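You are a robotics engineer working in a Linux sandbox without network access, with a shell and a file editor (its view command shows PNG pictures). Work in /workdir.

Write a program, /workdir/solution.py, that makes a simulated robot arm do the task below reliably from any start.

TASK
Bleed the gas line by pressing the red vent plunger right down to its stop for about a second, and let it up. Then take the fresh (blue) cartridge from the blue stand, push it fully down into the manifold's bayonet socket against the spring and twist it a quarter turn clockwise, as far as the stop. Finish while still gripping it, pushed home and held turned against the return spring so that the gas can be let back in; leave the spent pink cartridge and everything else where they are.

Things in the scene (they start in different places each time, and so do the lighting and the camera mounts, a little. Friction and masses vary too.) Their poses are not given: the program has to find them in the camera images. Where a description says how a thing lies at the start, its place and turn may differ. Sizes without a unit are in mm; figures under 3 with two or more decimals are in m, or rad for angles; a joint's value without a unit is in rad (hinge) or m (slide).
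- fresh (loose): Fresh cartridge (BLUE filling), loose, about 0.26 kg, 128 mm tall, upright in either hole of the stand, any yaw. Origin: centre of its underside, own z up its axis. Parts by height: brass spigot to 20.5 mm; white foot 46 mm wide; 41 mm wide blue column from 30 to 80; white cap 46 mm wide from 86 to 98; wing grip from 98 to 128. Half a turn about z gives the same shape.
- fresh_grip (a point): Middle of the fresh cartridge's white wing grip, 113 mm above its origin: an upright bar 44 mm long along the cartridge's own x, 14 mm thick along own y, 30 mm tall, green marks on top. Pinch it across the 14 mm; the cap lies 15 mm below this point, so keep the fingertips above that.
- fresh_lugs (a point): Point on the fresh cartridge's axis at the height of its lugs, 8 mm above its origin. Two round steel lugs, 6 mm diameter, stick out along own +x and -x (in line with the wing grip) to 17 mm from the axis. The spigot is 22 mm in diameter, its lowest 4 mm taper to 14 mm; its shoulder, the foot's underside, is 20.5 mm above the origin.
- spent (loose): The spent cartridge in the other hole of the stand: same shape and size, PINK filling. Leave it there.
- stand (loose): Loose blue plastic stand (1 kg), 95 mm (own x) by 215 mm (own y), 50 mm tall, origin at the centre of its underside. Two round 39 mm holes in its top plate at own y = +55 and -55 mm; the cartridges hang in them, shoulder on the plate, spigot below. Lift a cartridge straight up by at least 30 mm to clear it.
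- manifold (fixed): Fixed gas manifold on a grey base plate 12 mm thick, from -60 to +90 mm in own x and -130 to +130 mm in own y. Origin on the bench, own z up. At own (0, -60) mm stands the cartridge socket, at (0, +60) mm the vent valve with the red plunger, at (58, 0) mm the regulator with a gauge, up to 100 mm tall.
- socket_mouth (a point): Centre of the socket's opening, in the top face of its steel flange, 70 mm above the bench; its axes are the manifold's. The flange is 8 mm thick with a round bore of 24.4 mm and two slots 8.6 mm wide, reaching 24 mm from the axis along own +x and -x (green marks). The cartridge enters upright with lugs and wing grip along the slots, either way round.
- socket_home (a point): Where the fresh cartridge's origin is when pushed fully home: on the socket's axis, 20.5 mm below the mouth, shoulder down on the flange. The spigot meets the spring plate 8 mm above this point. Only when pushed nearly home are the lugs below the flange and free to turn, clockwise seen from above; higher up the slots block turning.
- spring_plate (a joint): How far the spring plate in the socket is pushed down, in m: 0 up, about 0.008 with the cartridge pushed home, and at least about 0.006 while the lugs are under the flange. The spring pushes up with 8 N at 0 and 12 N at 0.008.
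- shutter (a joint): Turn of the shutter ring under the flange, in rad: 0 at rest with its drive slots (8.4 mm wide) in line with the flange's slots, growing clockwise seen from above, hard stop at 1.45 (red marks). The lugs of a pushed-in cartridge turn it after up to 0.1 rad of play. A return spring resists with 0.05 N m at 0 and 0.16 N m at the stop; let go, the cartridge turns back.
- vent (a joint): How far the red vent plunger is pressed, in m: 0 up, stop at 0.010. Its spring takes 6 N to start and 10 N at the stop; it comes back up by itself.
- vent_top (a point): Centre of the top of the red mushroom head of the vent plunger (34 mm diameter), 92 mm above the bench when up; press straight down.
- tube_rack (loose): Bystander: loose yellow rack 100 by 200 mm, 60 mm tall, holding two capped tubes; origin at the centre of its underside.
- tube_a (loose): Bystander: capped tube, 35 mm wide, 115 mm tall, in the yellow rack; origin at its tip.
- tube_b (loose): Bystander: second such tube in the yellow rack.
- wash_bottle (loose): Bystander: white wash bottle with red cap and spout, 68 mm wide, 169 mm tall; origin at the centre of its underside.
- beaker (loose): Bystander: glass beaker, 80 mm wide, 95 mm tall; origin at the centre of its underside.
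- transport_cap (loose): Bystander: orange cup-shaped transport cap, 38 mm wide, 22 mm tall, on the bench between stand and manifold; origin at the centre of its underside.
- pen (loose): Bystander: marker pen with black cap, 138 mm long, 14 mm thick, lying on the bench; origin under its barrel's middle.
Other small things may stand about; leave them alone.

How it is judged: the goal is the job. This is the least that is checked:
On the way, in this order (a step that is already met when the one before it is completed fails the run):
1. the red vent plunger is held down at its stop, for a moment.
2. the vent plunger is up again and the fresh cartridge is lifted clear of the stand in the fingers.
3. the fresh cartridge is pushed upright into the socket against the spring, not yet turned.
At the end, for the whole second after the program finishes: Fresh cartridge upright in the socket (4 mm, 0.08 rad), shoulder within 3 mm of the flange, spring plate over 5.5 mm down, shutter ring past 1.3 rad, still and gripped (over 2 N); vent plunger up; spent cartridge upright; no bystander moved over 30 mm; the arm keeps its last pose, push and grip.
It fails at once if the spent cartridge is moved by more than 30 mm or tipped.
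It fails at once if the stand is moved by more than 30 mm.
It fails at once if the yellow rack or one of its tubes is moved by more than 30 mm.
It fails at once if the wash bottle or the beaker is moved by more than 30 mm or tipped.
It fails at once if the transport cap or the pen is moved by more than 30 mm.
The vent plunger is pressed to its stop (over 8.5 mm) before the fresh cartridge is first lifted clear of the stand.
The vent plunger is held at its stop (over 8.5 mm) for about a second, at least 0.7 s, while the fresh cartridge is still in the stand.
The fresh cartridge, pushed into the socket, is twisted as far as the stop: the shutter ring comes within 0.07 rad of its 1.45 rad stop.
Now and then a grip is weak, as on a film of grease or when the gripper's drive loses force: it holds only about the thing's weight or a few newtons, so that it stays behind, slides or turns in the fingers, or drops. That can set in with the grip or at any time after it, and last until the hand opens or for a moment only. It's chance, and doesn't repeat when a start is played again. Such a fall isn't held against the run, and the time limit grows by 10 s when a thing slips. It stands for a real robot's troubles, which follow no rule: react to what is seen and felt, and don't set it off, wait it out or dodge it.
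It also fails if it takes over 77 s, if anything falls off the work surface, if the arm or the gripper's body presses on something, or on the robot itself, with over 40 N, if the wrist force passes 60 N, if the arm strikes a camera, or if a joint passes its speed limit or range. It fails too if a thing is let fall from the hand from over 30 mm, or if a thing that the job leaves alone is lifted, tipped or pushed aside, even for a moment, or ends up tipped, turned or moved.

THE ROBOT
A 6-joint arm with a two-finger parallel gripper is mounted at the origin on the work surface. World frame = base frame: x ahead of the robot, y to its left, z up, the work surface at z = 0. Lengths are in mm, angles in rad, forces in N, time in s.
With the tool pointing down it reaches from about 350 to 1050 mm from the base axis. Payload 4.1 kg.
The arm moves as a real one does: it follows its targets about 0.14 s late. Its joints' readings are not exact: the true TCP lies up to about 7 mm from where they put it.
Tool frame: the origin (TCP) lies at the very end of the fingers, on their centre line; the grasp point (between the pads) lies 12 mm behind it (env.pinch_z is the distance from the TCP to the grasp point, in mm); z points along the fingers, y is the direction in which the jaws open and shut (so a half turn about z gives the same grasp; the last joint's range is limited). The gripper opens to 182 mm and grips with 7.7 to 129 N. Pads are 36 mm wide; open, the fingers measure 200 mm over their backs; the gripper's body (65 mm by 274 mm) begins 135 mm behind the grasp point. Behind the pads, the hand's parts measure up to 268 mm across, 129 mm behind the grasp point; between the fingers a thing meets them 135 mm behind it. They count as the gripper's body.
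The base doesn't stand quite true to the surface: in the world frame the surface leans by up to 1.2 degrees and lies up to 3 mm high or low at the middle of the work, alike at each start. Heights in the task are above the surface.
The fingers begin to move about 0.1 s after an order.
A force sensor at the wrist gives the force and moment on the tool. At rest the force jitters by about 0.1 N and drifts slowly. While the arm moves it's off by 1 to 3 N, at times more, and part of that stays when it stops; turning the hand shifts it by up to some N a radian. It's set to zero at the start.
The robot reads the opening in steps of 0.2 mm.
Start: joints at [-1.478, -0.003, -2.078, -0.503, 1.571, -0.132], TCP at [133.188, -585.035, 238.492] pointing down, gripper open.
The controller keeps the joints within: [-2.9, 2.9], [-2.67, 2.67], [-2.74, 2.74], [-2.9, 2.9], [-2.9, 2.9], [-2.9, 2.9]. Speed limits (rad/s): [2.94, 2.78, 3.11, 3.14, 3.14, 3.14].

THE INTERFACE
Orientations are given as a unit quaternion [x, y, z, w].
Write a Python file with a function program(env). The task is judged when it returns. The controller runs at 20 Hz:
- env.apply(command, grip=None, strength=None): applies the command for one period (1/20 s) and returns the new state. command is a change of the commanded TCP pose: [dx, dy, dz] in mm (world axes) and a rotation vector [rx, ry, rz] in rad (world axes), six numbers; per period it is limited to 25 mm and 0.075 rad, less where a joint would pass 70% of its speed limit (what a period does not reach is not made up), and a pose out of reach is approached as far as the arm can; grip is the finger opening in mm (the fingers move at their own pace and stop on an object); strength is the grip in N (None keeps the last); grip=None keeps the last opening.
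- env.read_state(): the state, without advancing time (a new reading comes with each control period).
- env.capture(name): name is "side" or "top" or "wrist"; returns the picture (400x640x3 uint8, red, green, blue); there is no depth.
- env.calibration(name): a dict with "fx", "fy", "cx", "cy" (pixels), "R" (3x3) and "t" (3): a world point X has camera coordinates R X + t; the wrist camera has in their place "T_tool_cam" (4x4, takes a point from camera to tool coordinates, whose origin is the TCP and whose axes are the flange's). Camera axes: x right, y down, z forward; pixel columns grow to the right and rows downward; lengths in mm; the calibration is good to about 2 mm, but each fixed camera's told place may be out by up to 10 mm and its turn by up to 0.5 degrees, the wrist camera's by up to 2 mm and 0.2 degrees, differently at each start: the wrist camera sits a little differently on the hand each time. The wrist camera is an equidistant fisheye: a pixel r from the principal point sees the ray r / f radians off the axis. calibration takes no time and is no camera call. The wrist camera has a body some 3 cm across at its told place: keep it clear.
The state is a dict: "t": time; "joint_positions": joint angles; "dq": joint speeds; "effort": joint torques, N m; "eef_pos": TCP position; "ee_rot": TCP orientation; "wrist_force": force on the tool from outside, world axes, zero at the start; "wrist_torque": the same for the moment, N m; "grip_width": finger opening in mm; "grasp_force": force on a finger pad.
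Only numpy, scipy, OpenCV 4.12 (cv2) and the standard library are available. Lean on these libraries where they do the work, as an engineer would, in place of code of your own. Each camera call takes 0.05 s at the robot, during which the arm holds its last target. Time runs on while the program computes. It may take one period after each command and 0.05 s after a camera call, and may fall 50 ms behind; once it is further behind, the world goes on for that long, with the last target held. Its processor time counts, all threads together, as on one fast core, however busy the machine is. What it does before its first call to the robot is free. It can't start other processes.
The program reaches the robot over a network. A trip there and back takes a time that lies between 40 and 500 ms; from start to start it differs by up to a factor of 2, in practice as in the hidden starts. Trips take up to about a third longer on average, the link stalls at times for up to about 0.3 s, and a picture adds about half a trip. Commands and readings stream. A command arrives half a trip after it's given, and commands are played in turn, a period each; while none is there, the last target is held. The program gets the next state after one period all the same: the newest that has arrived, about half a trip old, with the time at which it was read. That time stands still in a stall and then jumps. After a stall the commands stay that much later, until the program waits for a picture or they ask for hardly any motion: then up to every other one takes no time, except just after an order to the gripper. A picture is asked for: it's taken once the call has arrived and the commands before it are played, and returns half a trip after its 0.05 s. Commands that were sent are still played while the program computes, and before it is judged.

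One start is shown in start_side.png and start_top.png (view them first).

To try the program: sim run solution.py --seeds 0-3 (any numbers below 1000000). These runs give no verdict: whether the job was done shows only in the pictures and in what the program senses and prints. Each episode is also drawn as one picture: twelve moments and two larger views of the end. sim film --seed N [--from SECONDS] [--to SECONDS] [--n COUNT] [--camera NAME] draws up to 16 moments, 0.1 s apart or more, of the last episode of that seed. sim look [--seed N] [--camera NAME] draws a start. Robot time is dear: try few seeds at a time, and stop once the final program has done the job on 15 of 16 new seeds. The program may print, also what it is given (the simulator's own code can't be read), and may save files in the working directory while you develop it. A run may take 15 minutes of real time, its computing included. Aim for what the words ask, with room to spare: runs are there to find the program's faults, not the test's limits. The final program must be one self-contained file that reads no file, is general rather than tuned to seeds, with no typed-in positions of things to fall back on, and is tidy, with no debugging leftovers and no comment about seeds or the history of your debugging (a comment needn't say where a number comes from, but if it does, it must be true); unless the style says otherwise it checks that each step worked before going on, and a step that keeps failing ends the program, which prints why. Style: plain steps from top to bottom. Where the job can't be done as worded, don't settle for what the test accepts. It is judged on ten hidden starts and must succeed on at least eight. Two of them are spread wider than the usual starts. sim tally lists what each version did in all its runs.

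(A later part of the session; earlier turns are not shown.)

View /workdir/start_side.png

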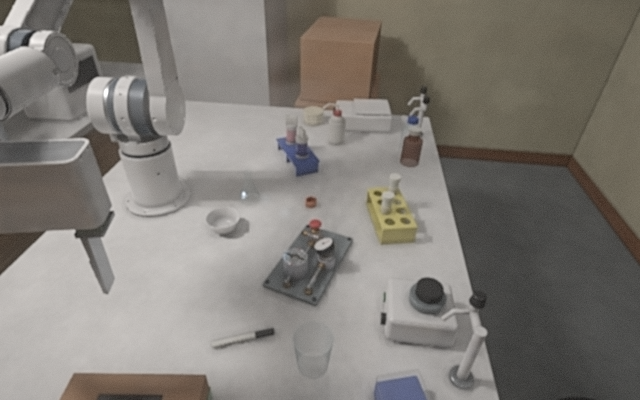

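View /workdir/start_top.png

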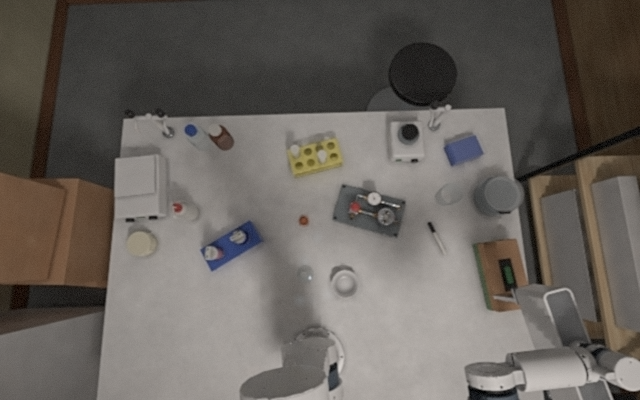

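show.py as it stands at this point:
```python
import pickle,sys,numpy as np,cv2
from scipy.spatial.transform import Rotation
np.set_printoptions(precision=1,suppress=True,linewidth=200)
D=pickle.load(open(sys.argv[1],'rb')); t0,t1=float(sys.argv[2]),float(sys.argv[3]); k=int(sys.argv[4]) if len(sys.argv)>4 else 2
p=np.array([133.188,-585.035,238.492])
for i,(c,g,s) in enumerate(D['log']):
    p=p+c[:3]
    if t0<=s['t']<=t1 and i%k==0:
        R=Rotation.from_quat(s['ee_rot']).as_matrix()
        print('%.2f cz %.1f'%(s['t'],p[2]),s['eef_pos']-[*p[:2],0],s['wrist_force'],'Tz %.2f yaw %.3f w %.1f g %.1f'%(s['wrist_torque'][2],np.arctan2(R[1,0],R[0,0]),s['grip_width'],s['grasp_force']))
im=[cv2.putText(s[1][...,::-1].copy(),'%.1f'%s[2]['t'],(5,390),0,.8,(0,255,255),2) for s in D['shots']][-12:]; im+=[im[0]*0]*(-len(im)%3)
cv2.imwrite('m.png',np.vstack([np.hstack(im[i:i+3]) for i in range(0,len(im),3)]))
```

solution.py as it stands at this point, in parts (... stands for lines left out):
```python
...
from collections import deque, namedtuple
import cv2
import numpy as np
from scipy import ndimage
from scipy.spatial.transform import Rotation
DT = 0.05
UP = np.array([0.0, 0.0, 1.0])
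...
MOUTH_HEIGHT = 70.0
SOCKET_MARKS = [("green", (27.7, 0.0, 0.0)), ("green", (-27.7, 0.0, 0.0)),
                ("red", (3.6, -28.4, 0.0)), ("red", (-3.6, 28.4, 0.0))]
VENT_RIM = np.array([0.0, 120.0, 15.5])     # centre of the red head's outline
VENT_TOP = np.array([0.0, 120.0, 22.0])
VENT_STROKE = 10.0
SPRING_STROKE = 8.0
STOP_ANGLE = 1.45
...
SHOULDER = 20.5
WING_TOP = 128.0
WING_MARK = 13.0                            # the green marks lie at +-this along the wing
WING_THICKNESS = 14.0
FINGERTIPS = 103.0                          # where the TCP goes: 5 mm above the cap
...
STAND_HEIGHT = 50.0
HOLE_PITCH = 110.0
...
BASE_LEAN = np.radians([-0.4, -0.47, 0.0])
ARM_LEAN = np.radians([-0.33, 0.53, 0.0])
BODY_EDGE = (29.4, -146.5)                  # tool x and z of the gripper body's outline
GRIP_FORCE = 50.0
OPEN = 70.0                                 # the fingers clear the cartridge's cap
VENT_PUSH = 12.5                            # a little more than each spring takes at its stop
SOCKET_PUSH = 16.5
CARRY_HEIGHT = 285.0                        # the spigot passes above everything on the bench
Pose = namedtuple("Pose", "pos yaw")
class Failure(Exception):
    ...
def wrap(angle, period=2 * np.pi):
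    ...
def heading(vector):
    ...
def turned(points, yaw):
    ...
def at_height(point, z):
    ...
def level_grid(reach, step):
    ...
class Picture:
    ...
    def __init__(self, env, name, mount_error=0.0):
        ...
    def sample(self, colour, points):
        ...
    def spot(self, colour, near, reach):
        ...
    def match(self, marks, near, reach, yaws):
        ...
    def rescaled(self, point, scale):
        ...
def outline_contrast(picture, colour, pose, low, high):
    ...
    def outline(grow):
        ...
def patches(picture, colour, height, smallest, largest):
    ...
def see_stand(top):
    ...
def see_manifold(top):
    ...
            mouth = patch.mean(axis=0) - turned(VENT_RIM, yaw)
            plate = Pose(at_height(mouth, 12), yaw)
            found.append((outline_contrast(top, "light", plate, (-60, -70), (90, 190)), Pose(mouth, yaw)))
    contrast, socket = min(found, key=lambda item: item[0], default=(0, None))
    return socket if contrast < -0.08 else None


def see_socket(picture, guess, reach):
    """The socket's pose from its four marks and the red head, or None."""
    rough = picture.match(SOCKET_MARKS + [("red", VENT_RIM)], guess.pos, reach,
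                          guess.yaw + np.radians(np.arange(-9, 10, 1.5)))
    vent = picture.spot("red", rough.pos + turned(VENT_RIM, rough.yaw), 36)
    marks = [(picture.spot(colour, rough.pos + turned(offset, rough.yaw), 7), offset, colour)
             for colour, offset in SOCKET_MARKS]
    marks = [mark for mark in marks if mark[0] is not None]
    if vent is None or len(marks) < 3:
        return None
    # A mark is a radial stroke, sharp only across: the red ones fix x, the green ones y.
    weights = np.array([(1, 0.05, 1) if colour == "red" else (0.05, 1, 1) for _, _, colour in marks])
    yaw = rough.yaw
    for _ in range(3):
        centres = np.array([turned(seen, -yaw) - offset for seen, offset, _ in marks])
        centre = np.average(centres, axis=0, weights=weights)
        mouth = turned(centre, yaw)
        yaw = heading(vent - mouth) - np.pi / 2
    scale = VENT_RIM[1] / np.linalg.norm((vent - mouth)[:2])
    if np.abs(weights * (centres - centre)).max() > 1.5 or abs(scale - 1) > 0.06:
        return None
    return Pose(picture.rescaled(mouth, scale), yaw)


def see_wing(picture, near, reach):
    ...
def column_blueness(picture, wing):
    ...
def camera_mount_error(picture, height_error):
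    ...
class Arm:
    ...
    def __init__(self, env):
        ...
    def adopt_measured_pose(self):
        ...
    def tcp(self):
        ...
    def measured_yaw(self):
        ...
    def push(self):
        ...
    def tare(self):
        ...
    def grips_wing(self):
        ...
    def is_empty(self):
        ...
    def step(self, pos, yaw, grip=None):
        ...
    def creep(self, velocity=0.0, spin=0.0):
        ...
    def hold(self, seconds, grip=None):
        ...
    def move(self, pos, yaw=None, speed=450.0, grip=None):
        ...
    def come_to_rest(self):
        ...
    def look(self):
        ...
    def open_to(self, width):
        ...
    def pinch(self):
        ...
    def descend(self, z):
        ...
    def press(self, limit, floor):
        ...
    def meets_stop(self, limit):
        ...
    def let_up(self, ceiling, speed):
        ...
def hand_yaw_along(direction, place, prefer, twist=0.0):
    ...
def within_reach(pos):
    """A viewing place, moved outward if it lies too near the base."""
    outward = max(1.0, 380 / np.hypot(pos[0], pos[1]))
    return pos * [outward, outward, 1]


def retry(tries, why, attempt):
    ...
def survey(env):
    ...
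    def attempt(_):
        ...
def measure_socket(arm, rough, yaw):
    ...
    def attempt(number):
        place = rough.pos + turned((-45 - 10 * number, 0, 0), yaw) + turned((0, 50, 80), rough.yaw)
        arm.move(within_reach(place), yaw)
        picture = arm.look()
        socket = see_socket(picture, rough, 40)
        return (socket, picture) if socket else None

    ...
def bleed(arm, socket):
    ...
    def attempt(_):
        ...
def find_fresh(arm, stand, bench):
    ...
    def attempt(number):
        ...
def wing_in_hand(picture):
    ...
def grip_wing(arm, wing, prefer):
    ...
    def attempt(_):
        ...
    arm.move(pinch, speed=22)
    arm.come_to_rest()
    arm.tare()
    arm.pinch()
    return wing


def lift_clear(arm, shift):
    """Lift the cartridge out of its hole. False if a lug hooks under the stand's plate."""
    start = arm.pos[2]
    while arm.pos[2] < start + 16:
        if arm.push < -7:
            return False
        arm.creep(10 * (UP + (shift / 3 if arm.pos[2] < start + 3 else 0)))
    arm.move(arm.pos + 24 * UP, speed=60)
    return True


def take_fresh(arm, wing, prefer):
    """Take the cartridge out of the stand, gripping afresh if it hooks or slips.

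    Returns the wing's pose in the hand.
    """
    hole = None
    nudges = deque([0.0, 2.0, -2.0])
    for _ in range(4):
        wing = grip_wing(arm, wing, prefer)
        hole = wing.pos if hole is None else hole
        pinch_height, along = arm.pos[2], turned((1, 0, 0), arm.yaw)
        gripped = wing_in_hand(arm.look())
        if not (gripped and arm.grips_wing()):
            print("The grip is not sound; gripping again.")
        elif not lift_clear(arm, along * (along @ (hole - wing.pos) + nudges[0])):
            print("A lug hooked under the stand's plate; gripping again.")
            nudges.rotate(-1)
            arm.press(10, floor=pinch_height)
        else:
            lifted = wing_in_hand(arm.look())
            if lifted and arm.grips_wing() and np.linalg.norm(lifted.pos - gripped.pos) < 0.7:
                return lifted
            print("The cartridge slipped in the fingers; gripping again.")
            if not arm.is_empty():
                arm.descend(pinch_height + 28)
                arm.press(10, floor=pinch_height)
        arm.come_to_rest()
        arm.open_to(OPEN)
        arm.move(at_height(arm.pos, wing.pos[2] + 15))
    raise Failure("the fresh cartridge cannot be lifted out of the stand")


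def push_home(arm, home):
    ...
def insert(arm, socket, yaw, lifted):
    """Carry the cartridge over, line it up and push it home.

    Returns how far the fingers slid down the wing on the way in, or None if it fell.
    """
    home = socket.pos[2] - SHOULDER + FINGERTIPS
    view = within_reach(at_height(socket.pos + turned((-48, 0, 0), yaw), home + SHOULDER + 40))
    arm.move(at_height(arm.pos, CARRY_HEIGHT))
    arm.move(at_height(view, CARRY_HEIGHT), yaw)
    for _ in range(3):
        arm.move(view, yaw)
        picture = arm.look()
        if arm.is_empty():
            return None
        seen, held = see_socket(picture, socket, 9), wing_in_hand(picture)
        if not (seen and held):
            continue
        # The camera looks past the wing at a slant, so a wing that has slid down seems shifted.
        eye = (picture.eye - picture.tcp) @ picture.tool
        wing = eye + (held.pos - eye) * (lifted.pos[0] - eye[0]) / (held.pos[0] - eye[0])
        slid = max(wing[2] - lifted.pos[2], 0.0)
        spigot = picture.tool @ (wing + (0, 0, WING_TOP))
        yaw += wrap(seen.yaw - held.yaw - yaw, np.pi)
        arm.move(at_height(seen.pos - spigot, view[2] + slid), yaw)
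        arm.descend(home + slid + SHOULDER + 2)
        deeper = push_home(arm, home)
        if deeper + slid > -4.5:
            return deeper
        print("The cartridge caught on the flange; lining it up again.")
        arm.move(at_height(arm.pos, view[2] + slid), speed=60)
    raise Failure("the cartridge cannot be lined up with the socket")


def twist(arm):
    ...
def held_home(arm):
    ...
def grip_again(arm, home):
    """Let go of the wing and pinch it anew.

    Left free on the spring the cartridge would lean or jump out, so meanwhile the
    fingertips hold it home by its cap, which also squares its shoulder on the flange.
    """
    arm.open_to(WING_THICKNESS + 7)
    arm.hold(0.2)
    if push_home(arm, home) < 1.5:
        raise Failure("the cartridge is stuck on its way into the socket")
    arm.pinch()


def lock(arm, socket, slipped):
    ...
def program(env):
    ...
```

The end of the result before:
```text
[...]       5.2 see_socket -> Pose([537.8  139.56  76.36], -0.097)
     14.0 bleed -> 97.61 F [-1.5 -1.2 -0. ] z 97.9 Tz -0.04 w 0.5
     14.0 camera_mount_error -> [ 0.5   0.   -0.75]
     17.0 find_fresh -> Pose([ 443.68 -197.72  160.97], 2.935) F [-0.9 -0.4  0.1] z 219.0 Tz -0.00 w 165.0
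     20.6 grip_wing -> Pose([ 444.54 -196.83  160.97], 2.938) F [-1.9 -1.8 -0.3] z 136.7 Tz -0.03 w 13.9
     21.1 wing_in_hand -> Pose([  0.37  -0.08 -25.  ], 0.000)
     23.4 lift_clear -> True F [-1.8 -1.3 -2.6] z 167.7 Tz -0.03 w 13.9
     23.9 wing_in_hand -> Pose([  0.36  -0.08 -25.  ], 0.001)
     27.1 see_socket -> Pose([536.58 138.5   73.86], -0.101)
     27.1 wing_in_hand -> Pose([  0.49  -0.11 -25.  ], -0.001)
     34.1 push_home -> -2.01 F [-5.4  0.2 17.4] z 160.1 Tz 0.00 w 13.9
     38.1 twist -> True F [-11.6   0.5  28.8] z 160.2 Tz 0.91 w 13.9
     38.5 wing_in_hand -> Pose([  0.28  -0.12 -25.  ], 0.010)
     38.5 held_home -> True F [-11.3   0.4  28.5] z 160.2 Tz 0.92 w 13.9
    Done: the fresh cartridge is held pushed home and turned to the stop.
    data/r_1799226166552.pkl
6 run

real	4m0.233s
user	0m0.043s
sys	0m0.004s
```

```bash
cd /workdir; python3 - <<'E'
s=open('solution.py').read()
def rep(a,b):
    global s
    assert s.count(a)==1,a
    s=s.replace(a,b)
rep("if deeper + slid > -4.5:","if deeper + slid > -5.5:")
rep("push_home(arm, home) < 1.5","push_home(arm, home) < 3")
rep("380 / np.hypot","365 / np.hypot")
rep('''    view = within_reach(at_height(socket.pos + turned((-48, 0, 0), yaw), home + SHOULDER + 40))
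    arm.move(at_height(arm.pos, CARRY_HEIGHT))
    arm.move(at_height(view, CARRY_HEIGHT), yaw)
    for _ in range(3):
''','''    views = [within_reach(at_height(socket.pos + turned((-48, aside, 0), yaw), home + SHOULDER + 40))
             for aside in (0, 25, -25)]
    arm.move(at_height(arm.pos, CARRY_HEIGHT))
    arm.move(at_height(views[0], CARRY_HEIGHT), yaw)
    for view in views:
''')
open('solution.py','w').write(s)
E
cat > inj.py <<'E'

def _inject(E):
    g = globals(); real = E.e; M = {"mode": None}
    def once(name, fn, nth=1):
        f = g[name]; n = [0]
        def w(*a, **k):
            n[0] += 1
            return fn(f, *a, **k) if n[0] == nth else f(*a, **k)
        g[name] = w
    def apply(c, grip=None, strength=None):
        if M["mode"] == "weak":
            if grip is not None and grip > 15: M["mode"] = None
            else:
                M["n"] += 1
                if M["n"] > 25: strength = 7.7
        if M["mode"] == "loose":
            M["n"] += 1
            grip = 14.8 if M["n"] < M["until"] else 0
            if grip == 0: M["mode"] = None
        st = real.apply(c, grip=grip, strength=strength); E.log.append((np.array(c), grip, st)); return st
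    E.apply = apply
    def loose(until):
        def fn(f, arm, shift):
            M.update(mode="loose", n=0, until=until); r = f(arm, shift)
            arm.hold(0.3); M["until"] = 0; arm.hold(0.3); return r
        return fn
    if "hook" in FAULTS: once("lift_clear", lambda f, arm, shift: f(arm, shift + turned((4, 0, 0), arm.yaw)))
    if "behind" in FAULTS: once("lift_clear", loose(999))
    if "partial" in FAULTS: once("lift_clear", loose(20))
    if "weak" in FAULTS: once("twist", lambda f, arm: (M.update(mode="weak", n=0), f(arm))[1])
    if "aim" in FAULTS: once("see_socket", lambda f, *a: (lambda p: Pose(p.pos + turned((0, 8, 0), p.yaw), p.yaw))(f(*a)), 2)
    if "carry" in FAULTS:
        def fn(f, arm, socket, yaw, lifted):
            z = arm.pos[2]; arm.descend(z - 12); arm.press(10, floor=z - 40); arm.open_to(18)
            arm.move(arm.pos + 10 * UP, speed=20); arm.come_to_rest(); arm.tare(); arm.pinch(); lift_clear(arm, np.zeros(3))
            return f(arm, socket, yaw, lifted)
        once("insert", fn)
E
for p in "hook weak:13" "behind aim:14" "partial carry:17"; do n=${p#*:}; (cat solution.py tail.py inj.py; echo "FAULTS='${p%:*}'") > dev_$n.py; sim run dev_$n.py --seeds $n | grep -v -e let_up -e survey -e mount; done
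```

```text
seed 13: ran (60.73 s, 0.1 s of it while the program computed)
  peaks (forces smoothed over 0.04 s; joint_speed as a share of its limit): {'wrist_N': 36.19, 'joint_speed': 0.46}
  printed:
      3.5 see_socket -> Pose([ 570.64 -366.49   73.19], -0.165)
     11.5 press -> 93.94 F [-5.3  2.5 12.5] z 83.9 Tz 0.07 w 0.5
     13.2 bleed -> 93.89 F [ 1.  -3.  -0.1] z 94.3 Tz 0.08 w 0.5
     16.6 find_fresh -> Pose([511.88 211.2  163.76], 1.195) F [ 3.4 -3.   0.1] z 215.1 Tz 0.14 w 165.0
     20.5 grip_wing -> Pose([511.61 212.15 163.76], 1.199) F [ 5.4  1.5 -5.3] z 139.4 Tz 0.15 w 13.9
     21.0 wing_in_hand -> Pose([  1.94   1.39 -24.97], -0.003)
     21.5 lift_clear -> False F [ 5.5 -3.4 -7.8] z 141.4 Tz 0.14 w 13.9
    A lug hooked under the stand's plate; gripping again.
     22.8 press -> None F [  3.9  -1.6 -10.9] z 143.0 Tz 0.18 w 13.9
     27.6 grip_wing -> Pose([516.13 215.51 163.76], 1.196) F [ 8.2 -7.6 -3.2] z 139.4 Tz 0.14 w 13.9
     28.1 wing_in_hand -> Pose([  2.42   1.41 -24.96], -0.003)
     30.3 lift_clear -> True F [ 5.1 -2.1 -2.9] z 171.8 Tz 0.16 w 13.9
     30.9 wing_in_hand -> Pose([  2.43   1.41 -24.96], -0.004)
     35.1 see_socket -> Pose([ 570.17 -367.04   69.75], -0.167)
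     35.1 wing_in_hand -> Pose([  2.42   1.42 -24.98], 0.001)
     41.6 press -> 163.28 F [-1.4 -0.3 13.5] z 155.4 Tz 0.07 w 13.9
     42.0 push_home -> -1.06 F [-1.9  0.2 15.6] z 155.4 Tz 0.07 w 13.9
     43.4 twist -> False F [-2.1  0.3 11.6] z 155.4 Tz 0.19 w 14.0
    The cartridge is not held soundly; gripping again.
     47.6 press -> 154.56 F [-0.1 -1.1 14.1] z 149.0 Tz 0.07 w 20.9
     48.1 push_home -> 5.40 F [-1.4 -0.2 16.4] z 149.0 Tz 0.09 w 20.9
     50.5 twist -> False F [ 0.3  0.9 12.2] z 149.1 Tz 0.18 w 13.9
    The cartridge is not held soundly; gripping again.
     53.2 press -> 149.08 F [ 1.5 -2.6 15. ] z 149.0 Tz 0.05 w 20.9
     53.6 push_home -> 5.42 F [ 0.3 -1.2 17.2] z 149.0 Tz 0.06 w 20.9
     58.9 twist -> True F [ 4.5 -0.6 16.4] z 149.2 Tz 0.99 w 13.9
     58.9 press -> None
     59.4 wing_in_hand -> Pose([ -0.48   1.89 -25.03], 0.005)
     59.4 held_home -> True F [ 4.6 -0.9 16.1] z 149.2 Tz 0.99 w 13.9
    Done: the fresh cartridge is held pushed home and turned to the stop.
    data/r_1799226480449.pkl
seed 13 drawn, picture: /workdir/pics/film_32_13.png
1 run
seed 14: ran (53.69 s, 0.09 s of it while the program computed)
  peaks (forces smoothed over 0.04 s; joint_speed as a share of its limit): {'wrist_N': 25.35, 'joint_speed': 0.59}
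  printed:
      3.7 see_socket -> Pose([ 472.29 -177.56   73.29], 0.254)
     11.4 press -> 93.66 F [-6.   3.7 12.9] z 83.8 Tz 0.01 w 0.5
     12.9 bleed -> 93.78 F [1.9 0.5 0.2] z 94.2 Tz -0.01 w 0.5
     15.5 find_fresh -> Pose([457.61 112.99 162.33], 2.328) F [0.5 0.8 0. ] z 214.9 Tz -0.02 w 165.0
     21.2 grip_wing -> Pose([456.61 111.08 162.33], 2.329) F [ 1.7 -1.9 -2.3] z 138.0 Tz -0.02 w 13.9
     21.7 wing_in_hand -> Pose([ -0.08   0.57 -25.01], 0.003)
     23.9 lift_clear -> True F [0.3 0.2 0.2] z 170.4 Tz -0.00 w 14.8
     25.1 wing_in_hand -> Pose([ 11.67   1.29 -24.89], 0.155)
    The cartridge slipped in the fingers; gripping again.
     29.1 grip_wing -> Pose([455.95 110.12 162.33], 2.327) F [ 0.3  0.2 -2. ] z 137.9 Tz 0.00 w 13.9
     29.6 wing_in_hand -> Pose([ -0.17   0.57 -25.01], 0.002)
     31.9 lift_clear -> True F [-0.2  0.4 -2.6] z 171.3 Tz -0.01 w 13.9
     32.4 wing_in_hand -> Pose([ -0.19   0.55 -25.01], 0.002)
     36.0 see_socket -> Pose([ 472.03 -177.66   70.13], 0.254)
     36.0 wing_in_hand -> Pose([ -0.18   0.63 -25.  ], 0.001)
     38.1 press -> 176.32 F [-2.6  1.9 14.8] z 176.1 Tz 0.02 w 13.9
     38.5 push_home -> -21.73 F [-2.5  1.9 17.1] z 176.0 Tz 0.01 w 13.9
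    The cartridge caught on the flange; lining it up again.
     40.8 see_socket -> Pose([ 471.92 -177.85   70.63], 0.254)
     40.8 wing_in_hand -> Pose([ -0.27   0.66 -25.  ], 0.002)
     47.4 press -> 163.76 F [-0.4  2.8 14.2] z 155.9 Tz -0.02 w 13.9
     47.8 push_home -> -1.63 F [-1.9  4.  18.4] z 155.9 Tz -0.02 w 13.9
     51.6 twist -> True F [-5.3 -1.3 12. ] z 155.9 Tz 0.86 w 13.9
     51.8 press -> 155.91 F [-5.2 -1.3 12.2] z 155.9 Tz 0.87 w 13.9
     52.4 wing_in_hand -> Pose([ -0.04   0.43 -25.01], 0.011)
     52.4 held_home -> True F [-4.6 -0.6 24.2] z 155.8 Tz 0.87 w 13.9
    Done: the fresh cartridge is held pushed home and turned to the stop.
    data/r_1799226662948.pkl
seed 14 drawn, picture: /workdir/pics/film_33_14.png
1 run
seed 17: ran (60.99 s, 0.09 s of it while the program computed)
  peaks (forces smoothed over 0.04 s; joint_speed as a share of its limit): {'wrist_N': 28.84, 'joint_speed': 0.49}
  printed:
      5.2 see_socket -> Pose([537.8  139.56  76.38], -0.097)
     12.4 press -> 97.65 F [-9.4 -3.3 13.3] z 87.6 Tz -0.01 w 0.5
     14.0 bleed -> 97.61 F [-1.1 -1.2  0.4] z 97.9 Tz -0.04 w 0.5
     17.0 find_fresh -> Pose([ 443.68 -197.72  160.94], 2.934) F [-0.9 -0.5  0.1] z 219.0 Tz -0.00 w 165.0
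     20.6 grip_wing -> Pose([ 444.56 -196.84  160.94], 2.938) F [-1.9 -1.8 -0.3] z 136.6 Tz -0.03 w 13.9
     21.1 wing_in_hand -> Pose([  0.33  -0.06 -25.  ], 0.000)
     23.4 lift_clear -> True F [-1.8 -1.3 -2.5] z 167.7 Tz -0.03 w 13.7
     24.4 wing_in_hand -> Pose([  3.1   -0.45 -24.97], -0.006)
    The cartridge slipped in the fingers; gripping again.
     28.2 press -> 145.98 F [-3.3  0.1  8.6] z 145.9 Tz -0.04 w 13.7
     32.5 grip_wing -> Pose([ 445.96 -198.62  160.94], 2.941) F [-1.7 -0.7 -2.5] z 136.6 Tz -0.01 w 13.9
     33.0 wing_in_hand -> Pose([  0.65  -0.06 -24.99], 0.002)
     35.3 lift_clear -> True F [-1.4 -1.9 -2. ] z 169.9 Tz -0.03 w 13.9
     35.8 wing_in_hand -> Pose([  0.61  -0.04 -25.  ], 0.000)
     40.9 press -> None F [-1.5 -1.3 -2.1] z 138.6 Tz -0.03 w 13.9
     44.9 lift_clear -> True F [-0.9 -1.7 -2.9] z 179.2 Tz -0.03 w 13.7
     48.2 see_socket -> Pose([537.13 138.57  74.46], -0.100)
     48.2 wing_in_hand -> Pose([  3.53  -0.52 -24.94], -0.009)
     54.4 press -> 177.57 F [-4.4 -0.4 14.1] z 169.7 Tz -0.03 w 13.7
     54.8 push_home -> -11.54 F [-5.3 -0.7 16.1] z 169.6 Tz -0.02 w 13.7
     59.2 twist -> True F [-6.   1.4 23.7] z 169.7 Tz 0.87 w 13.7
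     59.2 press -> None
     59.6 wing_in_hand -> Pose([  3.45  -0.55 -25.  ], 0.014)
     59.6 held_home -> True F [-6.1  1.4 23.8] z 169.7 Tz 0.88 w 13.7
    Done: the fresh cartridge is held pushed home and turned to the stop.
    data/r_1799226852988.pkl
seed 17 drawn, picture: /workdir/pics/film_34_17.png
1 run
```

```bash
cd /workdir; python3 show.py data/r_1799226480449.pkl 47.8 51.2 1; python3 show.py data/r_1799226480449.pkl 21 23.6 2; echo; python3 show.py data/r_1799226197763.pkl 37.5 39 1
```

```text
47.83 cz 146.3 [  2.2  -0.6 149. ] [-1.4 -0.3 16.4] Tz 0.09 yaw -0.172 w 20.9 g 8.1
47.88 cz 146.3 [  2.2  -0.7 149. ] [-1.1  0.  16.4] Tz 0.09 yaw -0.172 w 20.9 g 8.1
47.90 cz 146.3 [  2.2  -0.7 149. ] [-1.3 -0.1 16.4] Tz 0.09 yaw -0.172 w 20.9 g 8.2
47.97 cz 146.3 [  2.2  -0.7 149. ] [-1.2 -0.2 16.4] Tz 0.09 yaw -0.172 w 20.9 g 8.1
48.01 cz 146.3 [  2.2  -0.7 149. ] [-1.4  0.  16.6] Tz 0.09 yaw -0.172 w 20.9 g 8.1
48.06 cz 146.3 [  2.2  -0.7 149. ] [-1.4 -0.2 16.4] Tz 0.09 yaw -0.172 w 20.9 g 8.1
48.12 cz 146.3 [  2.2  -0.7 149. ] [-1.1 -0.1 16.3] Tz 0.08 yaw -0.172 w 20.9 g 8.1
48.17 cz 146.3 [  2.2  -0.7 149. ] [-1.2 -0.2 16.2] Tz 0.10 yaw -0.172 w 20.9 g 8.1
48.23 cz 146.3 [  2.2  -0.7 149. ] [-1.4 -0.  16.4] Tz 0.09 yaw -0.172 w 20.9 g 8.1
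48.27 cz 146.3 [  2.2  -0.7 149. ] [-1.2  0.1 16.5] Tz 0.09 yaw -0.172 w 20.9 g 8.1
48.31 cz 146.3 [  2.3  -0.6 149. ] [-1.4  3.  21.3] Tz 0.13 yaw -0.172 w 20.1 g 11.0
48.37 cz 146.3 [  2.4  -0.8 149.1] [-0.7 -0.2 12.8] Tz 0.10 yaw -0.172 w 13.9 g 60.9
48.42 cz 146.3 [  2.4  -0.7 149.1] [-0.   2.7 15.1] Tz 0.09 yaw -0.172 w 13.9 g 60.9
48.48 cz 146.3 [  2.4  -0.7 149.1] [-0.6  1.9 15.6] Tz 0.09 yaw -0.172 w 13.9 g 61.0
48.52 cz 146.3 [  2.4  -0.8 149.1] [-0.5  1.8 15.4] Tz 0.10 yaw -0.172 w 13.9 g 61.0
48.58 cz 146.3 [  2.4  -0.7 149.1] [-0.7  1.7 15.3] Tz 0.12 yaw -0.172 w 13.9 g 61.0
48.62 cz 146.3 [  2.4  -0.7 149.1] [-0.2  2.1 15.1] Tz 0.16 yaw -0.182 w 13.9 g 61.0
48.67 cz 146.3 [  2.4  -0.7 149.1] [ 0.5  2.4 15.1] Tz 0.18 yaw -0.203 w 13.9 g 61.1
48.73 cz 146.3 [  2.4  -0.7 149.1] [ 1.   3.5 15.6] Tz 0.19 yaw -0.232 w 13.9 g 61.2
48.77 cz 146.3 [  2.5  -0.7 149.1] [ 0.7  3.6 15.5] Tz 0.19 yaw -0.259 w 13.9 g 61.3
48.80 cz 146.3 [  2.5  -0.7 149.1] [ 0.4  4.3 15.6] Tz 0.19 yaw -0.273 w 13.9 g 61.4
48.88 cz 146.3 [  2.5  -0.7 149.1] [ 0.2  5.  16.4] Tz 0.20 yaw -0.317 w 13.9 g 61.5
48.92 cz 146.3 [  2.5  -0.7 149.1] [ 1.1  5.7 16.6] Tz 0.20 yaw -0.347 w 13.9 g 61.7
48.98 cz 146.3 [  2.5  -0.7 149.1] [ 0.6  6.  17.4] Tz 0.19 yaw -0.377 w 13.9 g 61.8
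49.02 cz 146.3 [  2.5  -0.7 149.2] [ 1.4  5.9 17.7] Tz 0.21 yaw -0.402 w 13.9 g 61.9
49.08 cz 146.3 [  2.5  -0.7 149.2] [ 1.   6.2 18.4] Tz 0.21 yaw -0.436 w 13.9 g 62.0
49.12 cz 146.3 [  2.5  -0.6 149.2] [ 0.7  6.8 18.8] Tz 0.22 yaw -0.466 w 13.9 g 62.2
49.17 cz 146.3 [  2.5  -0.6 149.2] [ 0.5  6.3 19.3] Tz 0.22 yaw -0.496 w 13.9 g 62.3
49.23 cz 146.3 [  2.5  -0.6 149.2] [ 0.6  7.3 20.4] Tz 0.23 yaw -0.526 w 13.9 g 62.4
49.27 cz 146.3 [  2.5  -0.6 149.2] [ 0.5  7.8 20.1] Tz 0.23 yaw -0.551 w 13.9 g 62.5
49.31 cz 146.3 [  2.5  -0.6 149.2] [ 0.   7.4 20.9] Tz 0.24 yaw -0.576 w 13.9 g 62.6
49.38 cz 146.3 [  2.5  -0.7 149.2] [ 0.2  8.3 20.7] Tz 0.24 yaw -0.616 w 13.9 g 62.7
49.42 cz 146.3 [  2.5  -0.6 149.2] [-0.3  8.  21.3] Tz 0.25 yaw -0.641 w 13.9 g 62.8
49.46 cz 146.3 [  2.5  -0.6 149.2] [-0.5  8.6 21.8] Tz 0.26 yaw -0.666 w 13.9 g 62.9
49.52 cz 146.3 [  2.5  -0.7 149.2] [-1.3  8.7 22.4] Tz 0.26 yaw -0.706 w 13.9 g 62.9
49.58 cz 146.3 [  2.5  -0.6 149.2] [-1.4  9.5 22.2] Tz 0.27 yaw -0.736 w 13.9 g 63.0
49.61 cz 146.3 [  2.5  -0.7 149.2] [-2.7  9.5 22.7] Tz 0.27 yaw -0.756 w 13.9 g 63.0
49.67 cz 146.3 [  2.5  -0.7 149.2] [-2.9  9.9 23.4] Tz 0.28 yaw -0.791 w 13.9 g 63.1
49.73 cz 146.3 [  2.5  -0.7 149.2] [-3.  10.5 24. ] Tz 0.28 yaw -0.826 w 13.9 g 63.1
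49.77 cz 146.3 [  2.5  -0.6 149.2] [-3.7 10.8 24.9] Tz 0.29 yaw -0.856 w 13.9 g 63.1
49.82 cz 146.3 [  2.5  -0.7 149.2] [-3.8 10.9 25.7] Tz 0.30 yaw -0.882 w 13.9 g 63.1
49.85 cz 146.3 [  2.5  -0.6 149.2] [-4.2 10.9 26.3] Tz 0.30 yaw -0.901 w 13.9 g 63.0
49.90 cz 146.3 [  2.5  -0.7 149.2] [-4.4 11.2 25.8] Tz 0.31 yaw -0.931 w 13.9 g 60.9
49.98 cz 146.3 [  2.5  -0.7 149.2] [-4.3 11.8 26.1] Tz 0.32 yaw -0.976 w 13.9 g 60.9
50.02 cz 146.3 [  2.5  -0.7 149.2] [-4.3 11.7 25.9] Tz 0.33 yaw -1.002 w 13.9 g 60.9
50.06 cz 146.3 [  2.5  -0.7 149.2] [-4.5 12.3 26.4] Tz 0.33 yaw -1.027 w 13.9 g 60.8
50.12 cz 146.3 [  2.5  -0.6 149.2] [-5.  12.7 27.3] Tz 0.33 yaw -1.061 w 13.9 g 60.8
50.17 cz 146.3 [  2.5  -0.6 149.2] [-6.1 13.5 27.2] Tz 0.34 yaw -1.096 w 13.9 g 60.7
50.23 cz 146.3 [  2.5  -0.6 149.2] [-5.8 13.2 27.8] Tz 0.34 yaw -1.126 w 13.9 g 60.6
50.27 cz 146.3 [  2.5  -0.6 149.2] [-6.2 13.2 28. ] Tz 0.34 yaw -1.156 w 13.9 g 60.4
50.32 cz 146.3 [  2.4  -0.8 149.2] [ 2.4  1.3 16.2] Tz 0.19 yaw -1.182 w 13.9 g 45.1
50.32 cz 146.3 [  2.4  -0.8 149.2] [ 2.4  1.3 16.2] Tz 0.19 yaw -1.182 w 13.9 g 45.1
50.32 cz 146.3 [  2.4  -0.8 149.2] [ 2.4  1.3 16.2] Tz 0.19 yaw -1.182 w 13.9 g 45.1
50.46 cz 146.3 [  2.4  -0.8 149.1] [ 0.3  0.9 12.2] Tz 0.18 yaw -1.267 w 13.9 g 23.2
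50.52 cz 146.3 [  2.4  -0.8 149.1] [ 0.6  1.6 11.6] Tz 0.16 yaw -1.302 w 13.9 g 23.0
50.58 cz 146.3 [  2.4  -0.8 149.1] [ 0.1  1.7 11.8] Tz 0.18 yaw -1.318 w 13.9 g 23.1
50.62 cz 146.3 [  2.4  -0.8 149.1] [-0.5  1.5 11.2] Tz 0.17 yaw -1.335 w 13.9 g 23.1
50.67 cz 146.3 [  2.4  -0.8 149.1] [-0.4  1.  11.4] Tz 0.16 yaw -1.356 w 13.9 g 23.1
50.72 cz 146.3 [  2.3  -0.8 149.1] [-0.5  1.2 12.2] Tz 0.17 yaw -1.371 w 13.9 g 23.1
50.77 cz 146.3 [  2.4  -0.8 149.1] [-0.6  1.6 11.7] Tz 0.16 yaw -1.378 w 13.9 g 23.1
50.82 cz 146.3 [  2.3  -0.8 149.1] [-0.5  1.6 11.9] Tz 0.17 yaw -1.378 w 13.9 g 23.1
50.87 cz 146.3 [  2.4  -0.8 149.1] [-0.6  1.8 11.6] Tz 0.10 yaw -1.372 w 13.9 g 23.1
50.92 cz 146.3 [  2.4  -0.8 149.1] [-0.6  1.7 11.3] Tz 0.10 yaw -1.348 w 13.9 g 23.1
50.95 cz 146.3 [  2.3  -0.8 149.1] [-0.5  1.7 11.1] Tz 0.11 yaw -1.335 w 13.9 g 23.1
51.02 cz 146.3 [  2.4  -0.8 149.1] [ 0.1  1.4 10.8] Tz 0.09 yaw -1.285 w 13.9 g 23.0
51.08 cz 146.3 [  2.4  -0.8 149.1] [ 0.8  1.4 11.1] Tz 0.09 yaw -1.243 w 13.9 g 23.0
51.12 cz 146.3 [  2.4  -0.8 149.1] [ 1.5  1.6 10.6] Tz 0.09 yaw -1.196 w 13.9 g 23.0
51.17 cz 146.3 [  2.4  -0.8 149.1] [ 1.   1.9 11.1] Tz 0.09 yaw -1.153 w 13.9 g 23.0
51.20 cz 146.3 [  2.4  -0.8 149.1] [0.6 1.9 9.7] Tz 0.07 yaw -1.116 w 13.9 g 23.0
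21.06 cz 140.0 [ -0.5  -0.1 139.4] [ 4.8 -2.3 -2.8] Tz 0.16 yaw 1.199 w 13.9 g 49.8
21.15 cz 141.0 [ -1.   -1.4 139.4] [ 4.8 -2.5 -2.9] Tz 0.16 yaw 1.199 w 13.9 g 49.8
21.26 cz 142.0 [ -1.7  -2.7 139.3] [ 4.8 -2.4 -3.5] Tz 0.15 yaw 1.199 w 13.9 g 49.8
21.35 cz 143.0 [ -1.4  -2.3 140.1] [ 4.9 -2.2 -3. ] Tz 0.15 yaw 1.201 w 13.9 g 49.8
21.43 cz 144.0 [ -0.8  -1.1 141.1] [ 4.6 -2.8 -4. ] Tz 0.15 yaw 1.203 w 13.9 g 49.8
21.51 cz 144.1 [ -0.8  -0.3 141.4] [ 5.5 -3.4 -7.8] Tz 0.14 yaw 1.202 w 13.9 g 49.8
21.51 cz 143.8 [ -0.8  -0.3 141.4] [ 5.5 -3.4 -7.8] Tz 0.14 yaw 1.202 w 13.9 g 49.8
21.51 cz 143.8 [ -0.8  -0.3 141.4] [ 5.5 -3.4 -7.8] Tz 0.14 yaw 1.202 w 13.9 g 49.8
21.84 cz 143.8 [ -0.7   0.3 144. ] [  3.9  -1.7 -10.6] Tz 0.18 yaw 1.200 w 13.9 g 49.8
21.96 cz 143.8 [ -0.5   0.3 144.1] [  3.9  -1.6 -10.6] Tz 0.18 yaw 1.199 w 13.9 g 49.8
22.05 cz 143.8 [ -0.5   0.3 144.1] [  4.   -1.4 -10.7] Tz 0.18 yaw 1.199 w 13.9 g 49.8
22.14 cz 143.8 [ -0.5   0.3 144.1] [  3.9  -1.6 -10.7] Tz 0.17 yaw 1.199 w 13.9 g 49.8
22.25 cz 143.1 [ -0.5   0.3 144.1] [  3.8  -1.5 -10.9] Tz 0.18 yaw 1.199 w 13.9 g 49.8
22.36 cz 142.4 [ -0.5   0.3 144.1] [  4.2  -1.5 -10.9] Tz 0.17 yaw 1.199 w 13.9 g 49.8
22.45 cz 141.7 [ -0.5   0.3 144.1] [  3.9  -1.6 -10.7] Tz 0.18 yaw 1.199 w 13.9 g 49.8
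22.54 cz 141.0 [ -0.3   0.4 144.3] [  2.7  -1.7 -11.3] Tz 0.20 yaw 1.199 w 13.9 g 49.8
22.65 cz 140.3 [  0.9   0.7 144.3] [  3.8  -1.9 -10.9] Tz 0.17 yaw 1.199 w 13.9 g 49.8
22.76 cz 139.6 [  1.3   0.8 143.3] [  4.   -1.6 -11.2] Tz 0.18 yaw 1.199 w 13.9 g 49.8
22.85 cz 139.2 [  1.7   0.9 142.6] [  3.7  -1.4 -10.7] Tz 0.18 yaw 1.199 w 13.9 g 49.8
22.96 cz 139.2 [  2.2   1.  142.1] [  3.9  -1.3 -10.8] Tz 0.18 yaw 1.199 w 13.9 g 49.8
23.04 cz 139.2 [  2.5   1.1 141.8] [  4.   -1.5 -10.9] Tz 0.17 yaw 1.199 w 13.9 g 49.8
23.07 cz 139.2 [  2.5   1.1 141.7] [  4.   -1.5 -10.6] Tz 0.17 yaw 1.199 w 13.9 g 49.8
23.26 cz 139.2 [  2.    0.9 141.1] [ 4.9 -2.2 -4.1] Tz 0.15 yaw 1.199 w 13.9 g 49.8
23.36 cz 139.2 [  1.5   0.8 140.6] [ 4.7 -2.1 -3. ] Tz 0.15 yaw 1.199 w 13.9 g 49.8
23.46 cz 139.2 [  1.2   0.7 140.4] [ 4.5 -2.3  0.4] Tz 0.16 yaw 1.199 w 24.0 g 0.0
23.56 cz 139.2 [  1.    0.7 140.2] [ 4.5 -2.   0.3] Tz 0.16 yaw 1.199 w 47.0 g 0.0

37.53 cz 146.6 [  1.9  -0.5 148.9] [-0.8  4.6 19.9] Tz 0.03 yaw -0.109 w 20.9 g 9.9
37.58 cz 146.6 [  1.9  -0.5 148.9] [-0.9  4.6 20. ] Tz 0.03 yaw -0.109 w 20.9 g 9.8
37.64 cz 146.6 [  1.9  -0.5 148.9] [-1.   4.7 20. ] Tz 0.02 yaw -0.109 w 20.9 g 9.8
37.69 cz 146.6 [  1.9  -0.5 148.9] [-0.8  4.8 19.8] Tz 0.03 yaw -0.109 w 20.9 g 9.8
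37.69 cz 146.6 [  1.9  -0.5 148.9] [-0.8  4.8 19.8] Tz 0.03 yaw -0.109 w 20.9 g 9.8
37.69 cz 146.6 [  1.9  -0.5 148.9] [-0.8  4.8 19.8] Tz 0.03 yaw -0.109 w 20.9 g 9.8
37.69 cz 146.6 [  1.9  -0.5 148.9] [-0.8  4.8 19.8] Tz 0.03 yaw -0.109 w 20.9 g 9.8
37.89 cz 146.6 [  1.9  -0.5 148.9] [-1.   4.6 19.8] Tz 0.02 yaw -0.109 w 20.9 g 9.8
37.93 cz 146.6 [  1.9  -0.5 148.9] [-0.7  4.7 19.7] Tz 0.02 yaw -0.109 w 20.9 g 9.8
37.98 cz 146.6 [  1.9  -0.5 148.9] [-0.8  4.5 19.8] Tz 0.03 yaw -0.109 w 20.9 g 9.8
38.02 cz 146.6 [  1.9  -0.5 148.9] [-0.5  4.8 19.7] Tz 0.05 yaw -0.109 w 20.6 g 9.9
38.08 cz 146.6 [  2.2  -0.2 148.9] [-3.7  4.  22.8] Tz -0.02 yaw -0.110 w 13.9 g 65.0
38.13 cz 146.6 [  2.3  -0.1 148.9] [ 0.2  2.5 21.2] Tz 0.01 yaw -0.109 w 13.9 g 64.6
38.19 cz 146.6 [  2.3  -0.1 148.9] [ 0.7  2.6 20.5] Tz -0.00 yaw -0.109 w 13.9 g 64.6
38.23 cz 146.6 [  2.3  -0.1 148.9] [ 0.8  2.8 20.6] Tz 0.00 yaw -0.109 w 13.9 g 64.6
38.29 cz 146.6 [  2.3  -0.1 148.9] [ 0.4  2.8 20.7] Tz 0.01 yaw -0.109 w 13.9 g 64.6
38.33 cz 146.6 [  2.3  -0.1 148.9] [ 0.4  2.7 20.7] Tz 0.00 yaw -0.109 w 13.9 g 64.6
38.38 cz 146.6 [  2.3  -0.1 148.9] [ 0.3  3.  20.8] Tz 0.03 yaw -0.110 w 13.9 g 64.6
38.44 cz 146.6 [  2.3  -0.1 148.9] [ 1.   3.4 19.9] Tz 0.07 yaw -0.126 w 13.9 g 64.3
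38.48 cz 146.6 [  2.3  -0.1 148.9] [ 2.1  3.6 20.3] Tz 0.10 yaw -0.142 w 13.9 g 64.2
38.53 cz 146.6 [  2.3  -0.  148.9] [ 2.5  4.5 20.2] Tz 0.11 yaw -0.166 w 13.9 g 64.1
38.58 cz 146.6 [  2.4  -0.  148.9] [ 3.1  4.6 20.5] Tz 0.11 yaw -0.193 w 13.9 g 64.1
38.64 cz 146.6 [  2.4  -0.  148.9] [ 2.9  5.3 20.3] Tz 0.12 yaw -0.226 w 13.9 g 64.0
38.69 cz 146.6 [  2.4  -0.  148.9] [ 2.7  5.  20.4] Tz 0.11 yaw -0.256 w 13.9 g 64.1
38.73 cz 146.6 [  2.4  -0.  148.9] [ 2.4  5.  21.1] Tz 0.11 yaw -0.280 w 13.9 g 64.1
38.78 cz 146.6 [  2.4  -0.  148.9] [ 3.9  4.9 21.2] Tz 0.12 yaw -0.310 w 13.9 g 63.6
38.83 cz 146.6 [  2.4   0.  148.9] [ 3.8  5.3 21.3] Tz 0.12 yaw -0.335 w 13.9 g 63.6
38.88 cz 146.6 [  2.4  -0.  148.9] [ 3.2  4.8 20.6] Tz 0.12 yaw -0.370 w 13.9 g 63.6
38.94 cz 146.6 [  2.4  -0.1 148.9] [ 2.6  4.5 18.2] Tz 0.12 yaw -0.405 w 13.9 g 63.7
38.98 cz 146.6 [  2.4  -0.1 148.9] [ 2.5  3.8 16.9] Tz 0.11 yaw -0.430 w 13.9 g 63.5
```

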